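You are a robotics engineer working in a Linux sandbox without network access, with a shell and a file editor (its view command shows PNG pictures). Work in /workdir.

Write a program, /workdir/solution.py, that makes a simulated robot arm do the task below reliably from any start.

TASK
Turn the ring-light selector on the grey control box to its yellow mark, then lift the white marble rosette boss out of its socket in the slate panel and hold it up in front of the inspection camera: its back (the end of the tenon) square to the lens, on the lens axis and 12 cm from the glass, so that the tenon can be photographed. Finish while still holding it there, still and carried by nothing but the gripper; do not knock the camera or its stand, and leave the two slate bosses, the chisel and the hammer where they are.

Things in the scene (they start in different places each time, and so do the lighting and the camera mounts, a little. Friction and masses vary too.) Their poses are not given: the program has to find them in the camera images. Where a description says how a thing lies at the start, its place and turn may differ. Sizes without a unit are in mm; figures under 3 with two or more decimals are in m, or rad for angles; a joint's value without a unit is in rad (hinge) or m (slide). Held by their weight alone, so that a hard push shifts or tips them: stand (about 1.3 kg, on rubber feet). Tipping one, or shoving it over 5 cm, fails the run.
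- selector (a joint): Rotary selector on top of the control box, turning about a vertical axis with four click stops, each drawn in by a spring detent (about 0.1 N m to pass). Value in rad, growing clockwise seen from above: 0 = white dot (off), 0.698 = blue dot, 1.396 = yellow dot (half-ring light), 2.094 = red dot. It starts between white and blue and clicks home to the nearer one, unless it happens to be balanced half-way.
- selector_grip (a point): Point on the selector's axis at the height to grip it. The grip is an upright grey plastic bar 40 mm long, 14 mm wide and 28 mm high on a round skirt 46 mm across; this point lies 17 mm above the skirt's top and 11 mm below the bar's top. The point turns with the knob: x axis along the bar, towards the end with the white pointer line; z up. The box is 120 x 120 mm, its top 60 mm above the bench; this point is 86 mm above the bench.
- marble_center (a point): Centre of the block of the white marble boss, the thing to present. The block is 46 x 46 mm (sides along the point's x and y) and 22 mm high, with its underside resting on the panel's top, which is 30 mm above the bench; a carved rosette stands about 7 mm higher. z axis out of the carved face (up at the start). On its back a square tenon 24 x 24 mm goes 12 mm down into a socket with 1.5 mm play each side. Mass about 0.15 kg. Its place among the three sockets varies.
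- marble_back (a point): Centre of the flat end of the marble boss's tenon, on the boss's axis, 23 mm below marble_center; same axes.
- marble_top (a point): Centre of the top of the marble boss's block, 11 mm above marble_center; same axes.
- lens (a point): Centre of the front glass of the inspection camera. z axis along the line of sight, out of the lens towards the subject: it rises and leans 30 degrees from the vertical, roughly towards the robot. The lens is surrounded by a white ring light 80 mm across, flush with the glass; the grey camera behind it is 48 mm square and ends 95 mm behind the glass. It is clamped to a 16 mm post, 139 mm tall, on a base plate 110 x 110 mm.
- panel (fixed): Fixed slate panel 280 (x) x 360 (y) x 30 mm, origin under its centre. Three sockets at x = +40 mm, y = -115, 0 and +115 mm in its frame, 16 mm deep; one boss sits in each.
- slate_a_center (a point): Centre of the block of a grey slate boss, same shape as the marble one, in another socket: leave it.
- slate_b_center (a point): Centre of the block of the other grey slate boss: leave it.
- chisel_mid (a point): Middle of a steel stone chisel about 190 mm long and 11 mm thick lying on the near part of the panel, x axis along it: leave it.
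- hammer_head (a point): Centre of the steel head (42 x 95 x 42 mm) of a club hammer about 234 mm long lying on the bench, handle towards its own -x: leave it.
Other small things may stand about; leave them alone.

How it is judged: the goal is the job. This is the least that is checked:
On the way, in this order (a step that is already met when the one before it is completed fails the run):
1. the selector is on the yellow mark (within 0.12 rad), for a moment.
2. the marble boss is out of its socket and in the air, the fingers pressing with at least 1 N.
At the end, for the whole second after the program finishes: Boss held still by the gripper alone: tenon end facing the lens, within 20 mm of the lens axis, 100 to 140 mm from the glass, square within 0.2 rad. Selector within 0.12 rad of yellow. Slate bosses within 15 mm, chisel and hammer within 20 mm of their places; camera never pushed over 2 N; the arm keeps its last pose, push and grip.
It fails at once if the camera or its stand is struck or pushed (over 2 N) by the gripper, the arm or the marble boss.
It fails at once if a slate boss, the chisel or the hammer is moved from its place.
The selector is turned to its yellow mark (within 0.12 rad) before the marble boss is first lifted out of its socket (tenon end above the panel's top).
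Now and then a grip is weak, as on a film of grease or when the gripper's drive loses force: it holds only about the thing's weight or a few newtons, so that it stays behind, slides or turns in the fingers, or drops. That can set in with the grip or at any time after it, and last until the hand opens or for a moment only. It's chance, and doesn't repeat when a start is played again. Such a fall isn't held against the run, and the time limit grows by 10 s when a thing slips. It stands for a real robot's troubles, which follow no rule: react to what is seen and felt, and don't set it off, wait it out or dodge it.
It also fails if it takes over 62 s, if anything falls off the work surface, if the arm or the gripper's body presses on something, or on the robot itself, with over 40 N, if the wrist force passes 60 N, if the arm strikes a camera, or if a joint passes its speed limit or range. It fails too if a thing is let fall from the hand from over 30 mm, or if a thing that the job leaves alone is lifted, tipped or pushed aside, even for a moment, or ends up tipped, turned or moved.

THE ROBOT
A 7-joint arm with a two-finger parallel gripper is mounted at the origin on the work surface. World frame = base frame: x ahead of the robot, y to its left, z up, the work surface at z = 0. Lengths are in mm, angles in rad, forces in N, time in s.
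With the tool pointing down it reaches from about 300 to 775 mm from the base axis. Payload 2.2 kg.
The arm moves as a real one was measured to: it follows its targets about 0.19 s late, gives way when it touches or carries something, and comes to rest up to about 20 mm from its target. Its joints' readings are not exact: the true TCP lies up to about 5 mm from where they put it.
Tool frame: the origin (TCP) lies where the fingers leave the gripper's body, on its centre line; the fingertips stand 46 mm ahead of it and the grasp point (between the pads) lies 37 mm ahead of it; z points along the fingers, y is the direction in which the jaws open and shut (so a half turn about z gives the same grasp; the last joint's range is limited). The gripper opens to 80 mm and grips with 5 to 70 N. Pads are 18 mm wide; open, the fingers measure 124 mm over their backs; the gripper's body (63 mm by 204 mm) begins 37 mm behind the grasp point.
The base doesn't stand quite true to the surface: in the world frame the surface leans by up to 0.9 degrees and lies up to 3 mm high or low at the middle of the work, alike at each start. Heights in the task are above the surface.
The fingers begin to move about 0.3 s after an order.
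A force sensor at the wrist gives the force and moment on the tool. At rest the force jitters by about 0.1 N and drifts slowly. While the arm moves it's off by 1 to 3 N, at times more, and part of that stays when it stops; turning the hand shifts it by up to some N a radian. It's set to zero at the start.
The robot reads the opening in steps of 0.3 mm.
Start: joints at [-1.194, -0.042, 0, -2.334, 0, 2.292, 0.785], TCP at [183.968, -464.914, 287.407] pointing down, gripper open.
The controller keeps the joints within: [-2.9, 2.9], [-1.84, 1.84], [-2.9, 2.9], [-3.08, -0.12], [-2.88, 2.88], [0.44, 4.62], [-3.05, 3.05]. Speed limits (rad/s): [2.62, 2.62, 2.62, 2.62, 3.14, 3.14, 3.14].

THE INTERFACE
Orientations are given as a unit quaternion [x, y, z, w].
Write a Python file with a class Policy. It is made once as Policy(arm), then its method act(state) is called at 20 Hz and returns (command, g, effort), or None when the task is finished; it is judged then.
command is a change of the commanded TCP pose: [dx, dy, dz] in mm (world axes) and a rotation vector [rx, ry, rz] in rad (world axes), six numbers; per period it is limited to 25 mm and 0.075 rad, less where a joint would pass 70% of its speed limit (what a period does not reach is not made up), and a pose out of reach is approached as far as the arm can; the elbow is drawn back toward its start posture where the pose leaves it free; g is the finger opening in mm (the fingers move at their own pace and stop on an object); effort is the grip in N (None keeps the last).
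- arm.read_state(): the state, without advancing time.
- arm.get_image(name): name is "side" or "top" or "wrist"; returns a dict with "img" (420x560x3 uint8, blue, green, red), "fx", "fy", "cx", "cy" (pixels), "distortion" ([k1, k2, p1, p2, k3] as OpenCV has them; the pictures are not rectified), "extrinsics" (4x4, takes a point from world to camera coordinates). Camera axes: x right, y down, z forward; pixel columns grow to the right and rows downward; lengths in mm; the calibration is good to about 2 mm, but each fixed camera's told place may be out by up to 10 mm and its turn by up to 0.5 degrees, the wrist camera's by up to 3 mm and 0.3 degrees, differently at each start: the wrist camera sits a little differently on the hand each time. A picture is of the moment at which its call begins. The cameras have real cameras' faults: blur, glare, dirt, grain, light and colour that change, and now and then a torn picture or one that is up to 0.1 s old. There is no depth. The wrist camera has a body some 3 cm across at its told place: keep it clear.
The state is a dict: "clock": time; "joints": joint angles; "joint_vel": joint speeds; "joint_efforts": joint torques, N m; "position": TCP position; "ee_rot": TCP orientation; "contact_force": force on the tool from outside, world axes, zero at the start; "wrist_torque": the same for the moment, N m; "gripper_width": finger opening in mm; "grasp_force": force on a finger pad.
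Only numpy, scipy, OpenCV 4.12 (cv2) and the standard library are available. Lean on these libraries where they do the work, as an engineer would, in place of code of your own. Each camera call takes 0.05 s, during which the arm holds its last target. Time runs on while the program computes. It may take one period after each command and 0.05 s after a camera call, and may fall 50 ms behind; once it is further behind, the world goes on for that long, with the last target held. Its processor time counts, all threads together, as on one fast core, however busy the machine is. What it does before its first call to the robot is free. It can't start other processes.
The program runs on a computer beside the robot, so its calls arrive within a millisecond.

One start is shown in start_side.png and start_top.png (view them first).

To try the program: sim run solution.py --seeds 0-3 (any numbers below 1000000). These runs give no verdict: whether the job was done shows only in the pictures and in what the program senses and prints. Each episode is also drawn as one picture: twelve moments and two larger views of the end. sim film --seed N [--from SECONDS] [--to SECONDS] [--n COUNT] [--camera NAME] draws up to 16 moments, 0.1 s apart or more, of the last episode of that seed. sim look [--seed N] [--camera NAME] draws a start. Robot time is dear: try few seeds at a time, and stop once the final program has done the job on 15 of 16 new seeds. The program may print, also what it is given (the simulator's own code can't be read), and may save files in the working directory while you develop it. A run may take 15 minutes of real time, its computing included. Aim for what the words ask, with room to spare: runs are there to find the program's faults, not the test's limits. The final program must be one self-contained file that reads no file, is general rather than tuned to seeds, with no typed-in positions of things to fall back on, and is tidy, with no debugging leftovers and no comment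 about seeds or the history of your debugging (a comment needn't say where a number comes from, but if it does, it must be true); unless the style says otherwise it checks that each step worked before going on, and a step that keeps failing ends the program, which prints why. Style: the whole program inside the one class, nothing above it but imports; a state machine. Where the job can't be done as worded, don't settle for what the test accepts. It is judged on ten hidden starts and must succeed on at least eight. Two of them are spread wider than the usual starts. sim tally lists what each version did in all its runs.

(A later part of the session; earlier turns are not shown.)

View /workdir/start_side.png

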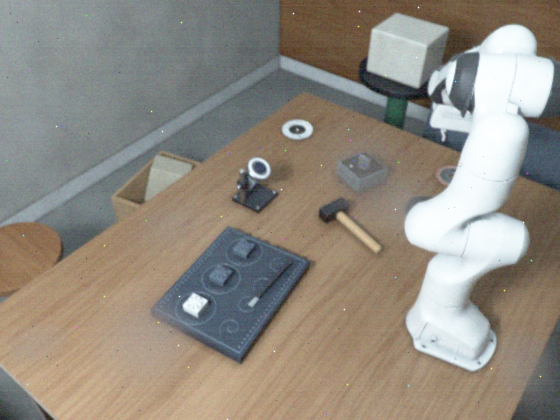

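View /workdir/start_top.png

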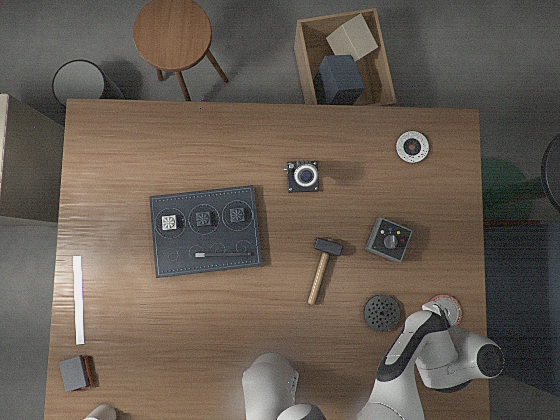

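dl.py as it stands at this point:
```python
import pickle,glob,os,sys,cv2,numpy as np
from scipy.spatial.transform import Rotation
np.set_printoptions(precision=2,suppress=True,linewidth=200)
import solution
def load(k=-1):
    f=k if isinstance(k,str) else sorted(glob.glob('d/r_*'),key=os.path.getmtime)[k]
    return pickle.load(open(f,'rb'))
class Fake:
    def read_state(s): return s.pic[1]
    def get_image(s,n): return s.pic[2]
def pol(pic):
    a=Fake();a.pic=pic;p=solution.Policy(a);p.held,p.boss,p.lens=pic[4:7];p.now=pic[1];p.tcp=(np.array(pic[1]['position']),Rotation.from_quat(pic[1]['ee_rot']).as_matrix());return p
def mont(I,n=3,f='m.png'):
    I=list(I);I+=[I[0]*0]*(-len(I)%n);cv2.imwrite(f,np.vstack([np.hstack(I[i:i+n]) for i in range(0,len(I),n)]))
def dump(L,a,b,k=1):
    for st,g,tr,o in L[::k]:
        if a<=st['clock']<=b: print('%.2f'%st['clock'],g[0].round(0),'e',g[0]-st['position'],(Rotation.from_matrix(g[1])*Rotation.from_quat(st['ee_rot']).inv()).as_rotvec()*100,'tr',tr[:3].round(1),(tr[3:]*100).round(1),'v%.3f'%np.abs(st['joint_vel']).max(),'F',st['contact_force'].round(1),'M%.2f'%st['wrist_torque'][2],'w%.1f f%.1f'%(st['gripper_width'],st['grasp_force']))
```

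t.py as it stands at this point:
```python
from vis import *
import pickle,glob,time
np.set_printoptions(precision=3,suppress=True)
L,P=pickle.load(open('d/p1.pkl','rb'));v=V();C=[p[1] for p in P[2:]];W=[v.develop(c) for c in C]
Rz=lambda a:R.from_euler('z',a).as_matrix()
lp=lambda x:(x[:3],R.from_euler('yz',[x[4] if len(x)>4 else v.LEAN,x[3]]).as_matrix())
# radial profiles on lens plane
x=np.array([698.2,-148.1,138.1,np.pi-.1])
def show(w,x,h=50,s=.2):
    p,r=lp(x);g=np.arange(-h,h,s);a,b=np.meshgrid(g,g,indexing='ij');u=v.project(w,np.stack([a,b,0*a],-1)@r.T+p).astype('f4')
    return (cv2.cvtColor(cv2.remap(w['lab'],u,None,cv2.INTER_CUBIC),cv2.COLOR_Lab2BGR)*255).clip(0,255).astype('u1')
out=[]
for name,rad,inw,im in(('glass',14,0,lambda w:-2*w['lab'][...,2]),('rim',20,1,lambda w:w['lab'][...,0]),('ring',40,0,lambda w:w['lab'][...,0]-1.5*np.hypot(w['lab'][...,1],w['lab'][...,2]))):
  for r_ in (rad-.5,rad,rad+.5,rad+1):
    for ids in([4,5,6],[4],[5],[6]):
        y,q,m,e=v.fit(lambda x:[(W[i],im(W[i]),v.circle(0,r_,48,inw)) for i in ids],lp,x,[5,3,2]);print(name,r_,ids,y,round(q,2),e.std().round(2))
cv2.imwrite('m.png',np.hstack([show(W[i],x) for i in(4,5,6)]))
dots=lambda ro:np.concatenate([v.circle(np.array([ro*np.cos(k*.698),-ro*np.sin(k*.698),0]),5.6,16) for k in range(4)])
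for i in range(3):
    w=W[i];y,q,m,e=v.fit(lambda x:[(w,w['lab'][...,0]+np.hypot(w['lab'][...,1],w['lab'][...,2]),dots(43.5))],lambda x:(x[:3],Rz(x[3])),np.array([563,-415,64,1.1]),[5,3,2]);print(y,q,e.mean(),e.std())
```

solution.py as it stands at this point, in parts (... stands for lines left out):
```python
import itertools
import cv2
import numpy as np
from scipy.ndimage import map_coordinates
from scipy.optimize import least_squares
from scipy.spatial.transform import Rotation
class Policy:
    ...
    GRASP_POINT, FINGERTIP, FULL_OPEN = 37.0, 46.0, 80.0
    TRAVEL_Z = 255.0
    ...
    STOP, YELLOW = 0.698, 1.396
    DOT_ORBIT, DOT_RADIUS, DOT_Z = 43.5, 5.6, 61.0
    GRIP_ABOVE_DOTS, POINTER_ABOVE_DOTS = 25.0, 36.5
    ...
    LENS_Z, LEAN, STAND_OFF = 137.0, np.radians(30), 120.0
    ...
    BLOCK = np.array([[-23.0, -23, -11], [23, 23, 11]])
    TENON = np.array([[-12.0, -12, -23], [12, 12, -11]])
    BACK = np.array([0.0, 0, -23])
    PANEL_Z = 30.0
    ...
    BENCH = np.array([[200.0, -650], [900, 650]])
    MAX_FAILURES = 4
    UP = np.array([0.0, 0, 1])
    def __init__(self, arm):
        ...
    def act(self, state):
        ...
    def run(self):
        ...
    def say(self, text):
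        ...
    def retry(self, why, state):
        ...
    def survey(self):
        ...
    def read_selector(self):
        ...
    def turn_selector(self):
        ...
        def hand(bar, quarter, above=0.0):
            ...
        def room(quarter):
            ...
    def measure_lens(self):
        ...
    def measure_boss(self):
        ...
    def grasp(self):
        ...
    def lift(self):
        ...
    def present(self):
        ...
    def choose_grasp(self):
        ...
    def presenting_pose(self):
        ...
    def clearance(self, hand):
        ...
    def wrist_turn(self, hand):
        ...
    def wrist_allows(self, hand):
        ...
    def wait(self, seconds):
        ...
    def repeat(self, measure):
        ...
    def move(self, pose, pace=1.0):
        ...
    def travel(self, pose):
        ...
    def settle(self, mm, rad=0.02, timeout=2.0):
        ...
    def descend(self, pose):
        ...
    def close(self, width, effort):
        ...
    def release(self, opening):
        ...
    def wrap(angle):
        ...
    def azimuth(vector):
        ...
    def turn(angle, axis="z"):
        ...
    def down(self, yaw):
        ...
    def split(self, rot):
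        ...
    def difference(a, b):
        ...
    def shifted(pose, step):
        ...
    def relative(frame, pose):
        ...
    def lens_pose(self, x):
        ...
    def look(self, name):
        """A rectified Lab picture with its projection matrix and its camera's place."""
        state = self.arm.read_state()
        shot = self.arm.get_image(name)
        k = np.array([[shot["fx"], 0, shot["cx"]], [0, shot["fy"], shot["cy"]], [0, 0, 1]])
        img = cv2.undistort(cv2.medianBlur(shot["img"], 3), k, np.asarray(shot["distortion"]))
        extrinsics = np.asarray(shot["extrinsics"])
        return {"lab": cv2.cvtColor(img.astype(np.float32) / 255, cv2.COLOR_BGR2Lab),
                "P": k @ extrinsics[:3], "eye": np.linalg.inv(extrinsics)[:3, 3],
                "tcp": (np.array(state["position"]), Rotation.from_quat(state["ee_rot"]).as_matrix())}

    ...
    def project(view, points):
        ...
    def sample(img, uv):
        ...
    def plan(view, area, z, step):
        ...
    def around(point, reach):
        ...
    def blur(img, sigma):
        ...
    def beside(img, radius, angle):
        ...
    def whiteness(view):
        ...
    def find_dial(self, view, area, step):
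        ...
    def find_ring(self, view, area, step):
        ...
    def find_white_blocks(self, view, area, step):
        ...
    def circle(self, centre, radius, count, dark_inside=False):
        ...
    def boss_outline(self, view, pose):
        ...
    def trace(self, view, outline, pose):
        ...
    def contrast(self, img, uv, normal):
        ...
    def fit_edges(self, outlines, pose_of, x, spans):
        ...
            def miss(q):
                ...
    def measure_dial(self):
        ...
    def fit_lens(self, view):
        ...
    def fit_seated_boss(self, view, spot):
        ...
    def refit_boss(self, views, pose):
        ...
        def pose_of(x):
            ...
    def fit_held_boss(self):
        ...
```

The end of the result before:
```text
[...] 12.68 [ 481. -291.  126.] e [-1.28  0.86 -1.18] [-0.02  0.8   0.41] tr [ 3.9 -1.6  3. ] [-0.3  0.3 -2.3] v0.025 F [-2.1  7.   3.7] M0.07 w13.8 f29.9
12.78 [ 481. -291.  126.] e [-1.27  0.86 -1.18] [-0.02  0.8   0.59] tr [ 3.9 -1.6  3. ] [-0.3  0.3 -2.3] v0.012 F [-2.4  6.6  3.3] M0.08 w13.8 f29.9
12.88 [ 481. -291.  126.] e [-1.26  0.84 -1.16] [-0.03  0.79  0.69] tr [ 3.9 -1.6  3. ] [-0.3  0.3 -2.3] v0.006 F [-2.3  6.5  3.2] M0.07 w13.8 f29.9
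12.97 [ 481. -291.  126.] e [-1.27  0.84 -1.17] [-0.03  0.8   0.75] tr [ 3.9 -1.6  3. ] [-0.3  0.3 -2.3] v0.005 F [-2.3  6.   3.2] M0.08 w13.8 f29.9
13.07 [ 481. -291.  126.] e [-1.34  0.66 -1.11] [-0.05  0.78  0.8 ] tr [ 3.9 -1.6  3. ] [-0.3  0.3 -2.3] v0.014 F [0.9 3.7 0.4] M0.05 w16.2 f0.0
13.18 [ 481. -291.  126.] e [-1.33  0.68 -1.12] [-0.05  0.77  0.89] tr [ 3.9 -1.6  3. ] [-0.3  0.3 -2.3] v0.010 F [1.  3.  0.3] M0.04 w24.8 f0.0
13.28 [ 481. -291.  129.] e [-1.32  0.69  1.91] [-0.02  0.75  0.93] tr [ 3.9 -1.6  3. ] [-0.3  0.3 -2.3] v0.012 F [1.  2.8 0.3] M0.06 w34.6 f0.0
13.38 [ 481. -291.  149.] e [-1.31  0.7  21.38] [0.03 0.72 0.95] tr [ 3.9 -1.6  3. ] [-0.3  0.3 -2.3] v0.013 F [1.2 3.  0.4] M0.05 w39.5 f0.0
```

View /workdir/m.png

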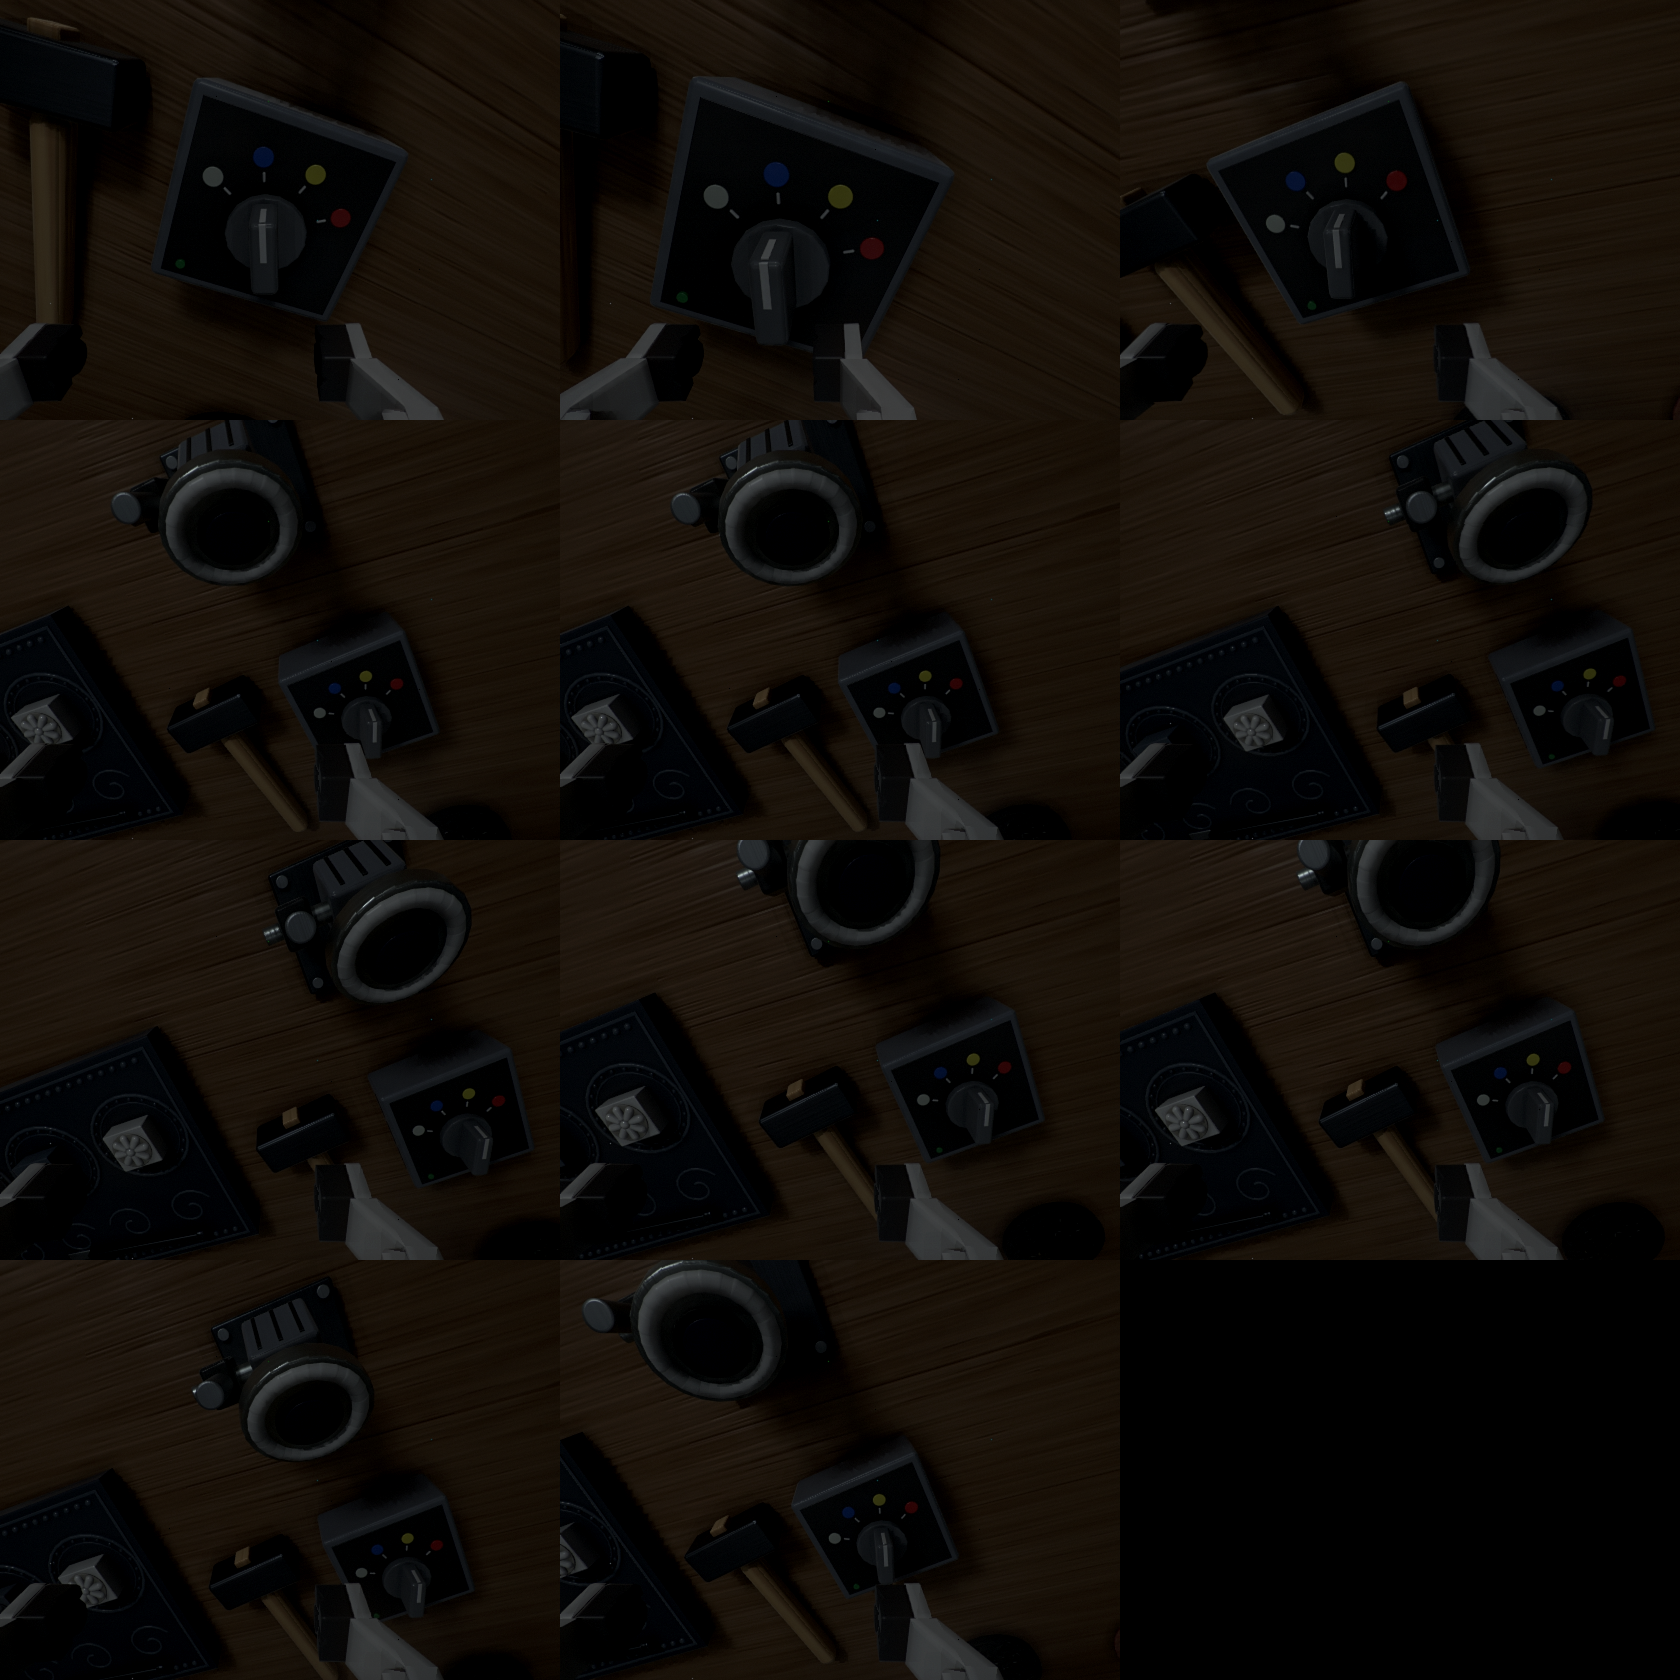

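```bash
cd /workdir; for s in $(seq 0 39); do f=$(sim look --seed $s --camera wrist | awk '{print $2}'); mv $f looks/wrist_$s.png; done; python3 -c "
from dl import *
I=[cv2.imread(f'looks/wrist_{s}.png') for s in range(40)]
print([(s,int(np.median(i))) for s,i in enumerate(I)])
mont([cv2.resize(i,None,fx=.5,fy=.5,interpolation=cv2.INTER_AREA) for i in I],7)
L,P,M=load()
mont([cv2.resize(cv2.convertScaleAbs(P[k][2]['img'][:250,100:500],alpha=3.5),None,fx=2,fy=2) for k in (6,8,12,7)],2,'m2.png')"
```

View /workdir/m.png

View /workdir/m2.png

```text
[(0, 137), (1, 12), (2, 102), (3, 54), (4, 111), (5, 8), (6, 121), (7, 63), (8, 96), (9, 99), (10, 111), (11, 118), (12, 12), (13, 104), (14, 91), (15, 119), (16, 100), (17, 30), (18, 24), (19, 19), (20, 10), (21, 8), (22, 12), (23, 156), (24, 154), (25, 67), (26, 109), (27, 117), (28, 74), (29, 103), (30, 99), (31, 14), (32, 34), (33, 69), (34, 115), (35, 145), (36, 103), (37, 110), (38, 26), (39, 98)]
```

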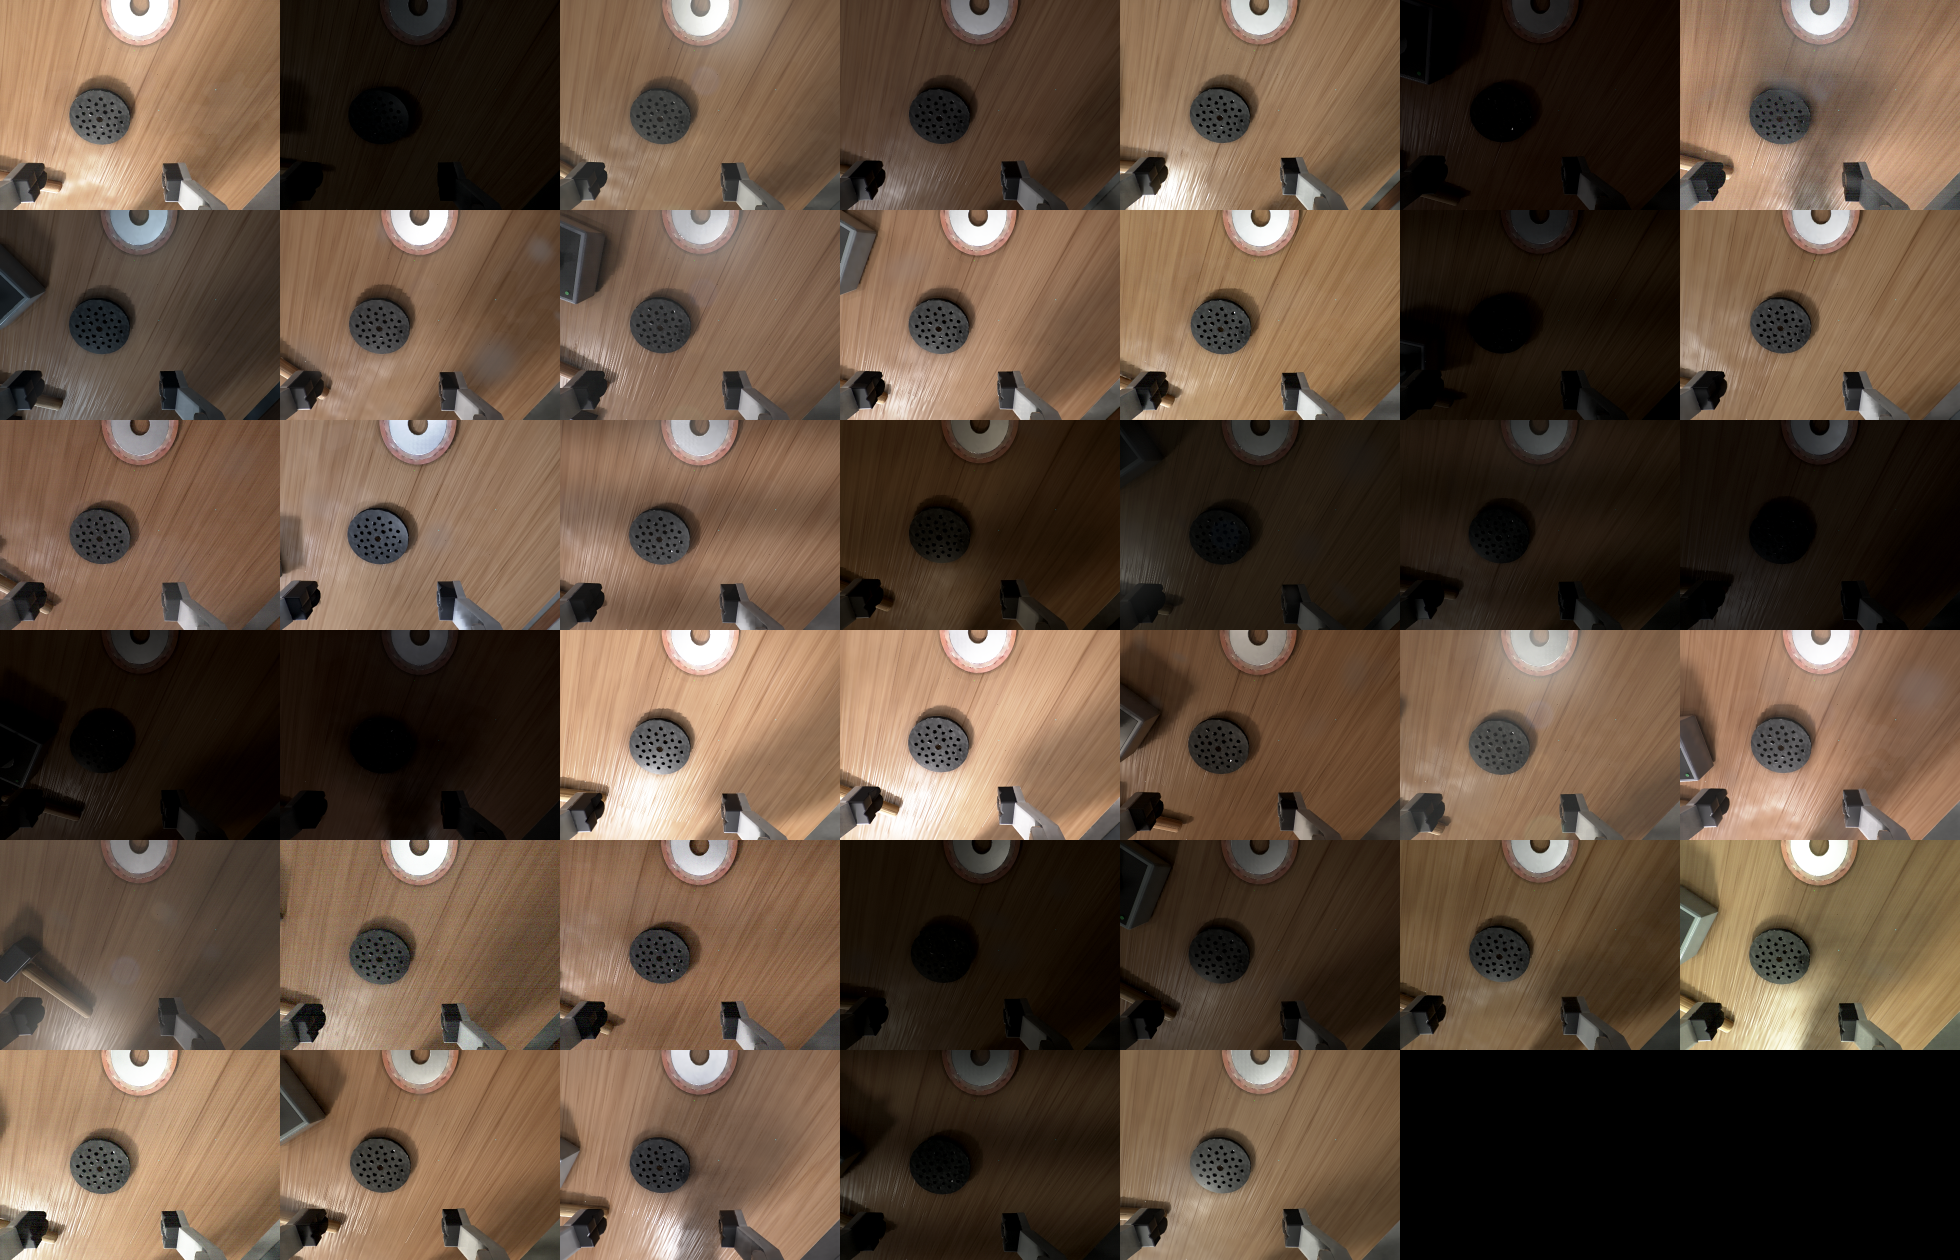

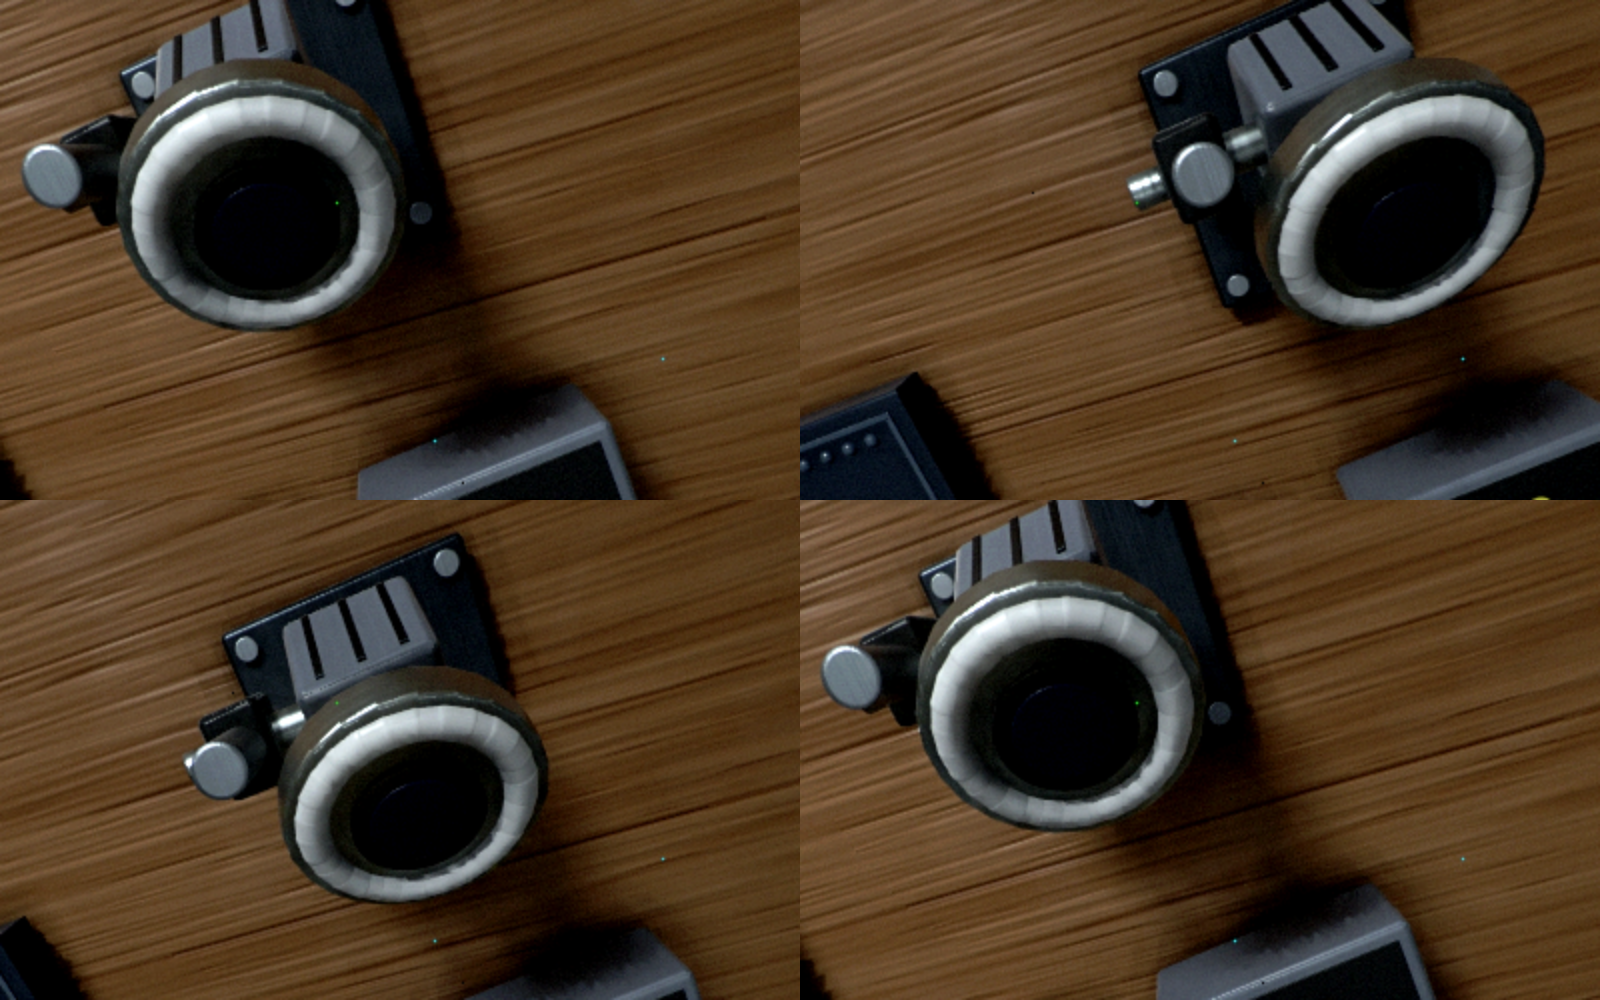

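```bash
cd /workdir; python3 - <<'E'
s=open('solution.py').read()
s=s.replace('''        extrinsics = np.asarray(shot["extrinsics"])
        return {"lab": cv2.cvtColor(img.astype(np.float32) / 255, cv2.COLOR_BGR2Lab),''','''        middle, bright = np.percentile(img[::4, ::4].max(axis=2), (50, 99.5)) + 1
        gamma = np.clip(np.log(0.4) / np.log(0.9 * middle / bright), 0.6, 1)
        exposure = np.clip(0.9 * np.arange(256) / min(bright, 230), 0, 1) ** gamma
        extrinsics = np.asarray(shot["extrinsics"])
        return {"lab": cv2.cvtColor(cv2.LUT(img, exposure.astype(np.float32)), cv2.COLOR_BGR2Lab),''')
s=s.replace('"""A rectified Lab picture with its','"""A rectified Lab picture of even exposure, with its')
open('solution.py','w').write(s)
E
cat > t.py <<'E'
from dl import *
L,P,M=load();_,P0=pickle.load(open('d/p1.pkl','rb'))
pics=[P[k] for k in (6,8,12,14)]+[('wrist',*P0[k],'',None,None,None) for k in (6,7,8)]
p=pol(pics[0]);W=[pol(q).look('wrist') for q in pics]
def torus(view,pose,Rr,r,z):
    c=p.circle([0,0,z],Rr,40);eye=pose[1].T@(view['eye']-pose[0]);n=np.cross(c[:,1],eye-c[:,0]);n/=np.linalg.norm(n,axis=1,keepdims=True)
    return [np.stack([c[:,0]+s*r*n,c[:,1],s*n],1) for s in(1,-1)]
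out=[]
for i,w in enumerate(W):
    x0=np.array([675,-236,135,3.0]) if i<4 else np.array([698.3,-147.8,137.5,3.0])
    for Rr,r,z in[(31,5,-4),(31,4.5,-4),(32,4.5,-3),(30.5,5.5,-4)]:
        x,q=p.fit_edges(lambda ps:[(w,w['lab'][...,0],o) for o in torus(w,ps,Rr,r,z)],p.lens_pose,x0,(7,4,2));print(i,Rr,r,z,x,round(q,2))
        if (Rr,r)==(31,5): xx=x
    ps=p.lens_pose(xx if i<4 else x0);im=(cv2.cvtColor(w['lab'],cv2.COLOR_Lab2BGR)*255).astype('u1');c=p.project(w,ps[0]).astype(int)-[100,70]
    im=cv2.warpAffine(im,np.float32([[3,0,-3*c[0]],[0,3,-3*c[1]]]),(540,420),flags=cv2.INTER_CUBIC)
    post=(p.circle([-43,-42,2],8,12)[:,0]@p.turn(xx[3] if i<4 else 3.).T)@ps[1]
    for o in [t[:,0] for t in torus(w,ps,31,5,-4)]+[p.circle([0,0,0],15,20)[:,0],post]:
        for u in p.project(w,o@ps[1].T+ps[0]): cv2.circle(im,tuple(((u-c)*3).round().astype(int)),1,(0,0,255),-1)
    out.append(im)
mont(out)
E
python3 t.py
```

View /workdir/m.png

```text
0 31 5 -4 [ 677.06 -238.59  140.59    3.18] 0.72
0 31 4.5 -4 [ 676.76 -238.65  142.95    3.17] 0.98
0 32 4.5 -3 [ 677.02 -237.65  136.22    3.16] 0.95
0 30.5 5.5 -4 [ 677.75 -239.06  141.73    3.2 ] 0.66
1 31 5 -4 [ 676.03 -239.24  140.09    3.18] 0.79
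1 31 4.5 -4 [ 675.91 -239.17  141.06    3.19] 0.92
1 32 4.5 -3 [ 675.15 -240.81  134.46    3.18] 0.86
1 30.5 5.5 -4 [ 677.29 -238.14  142.43    3.16] 0.61
2 31 5 -4 [ 676.79 -238.34  140.61    3.18] 0.78
2 31 4.5 -4 [ 676.28 -238.32  141.14    3.19] 0.91
2 32 4.5 -3 [ 675.3  -238.46  134.85    3.19] 0.89
2 30.5 5.5 -4 [ 678.22 -238.34  143.46    3.18] 0.68
3 31 5 -4 [ 677.38 -238.72  140.75    3.17] 0.84
3 31 4.5 -4 [ 677.07 -238.96  142.33    3.17] 0.95
3 32 4.5 -3 [ 678.13 -236.98  136.04    3.15] 0.96
3 30.5 5.5 -4 [ 677.71 -239.37  141.12    3.2 ] 0.6
4 31 5 -4 [ 698.81 -148.51  142.7     2.96] 0.7
4 31 4.5 -4 [ 697.34 -148.66  141.04    3.  ] 0.85
4 32 4.5 -3 [ 699.45 -147.45  141.28    2.86] 0.64
4 30.5 5.5 -4 [ 699.64 -149.08  145.37    2.97] 0.74
5 31 5 -4 [ 687.58 -149.41  170.56    2.95] 0.7
5 31 4.5 -4 [ 695.66 -146.49  145.46    3.16] 0.86
5 32 4.5 -3 [ 699.29 -145.9   134.37    3.18] 0.86
5 30.5 5.5 -4 [ 690.7  -148.08  162.28    2.93] 0.94
6 31 5 -4 [ 690.54 -142.77  158.76    3.29] 0.75
6 31 4.5 -4 [ 689.61 -142.96  160.89    3.26] 0.55
6 32 4.5 -3 [ 692.85 -144.13  153.79    3.51] 0.57
6 30.5 5.5 -4 [ 692.07 -142.6   155.89    3.05] 0.8
```

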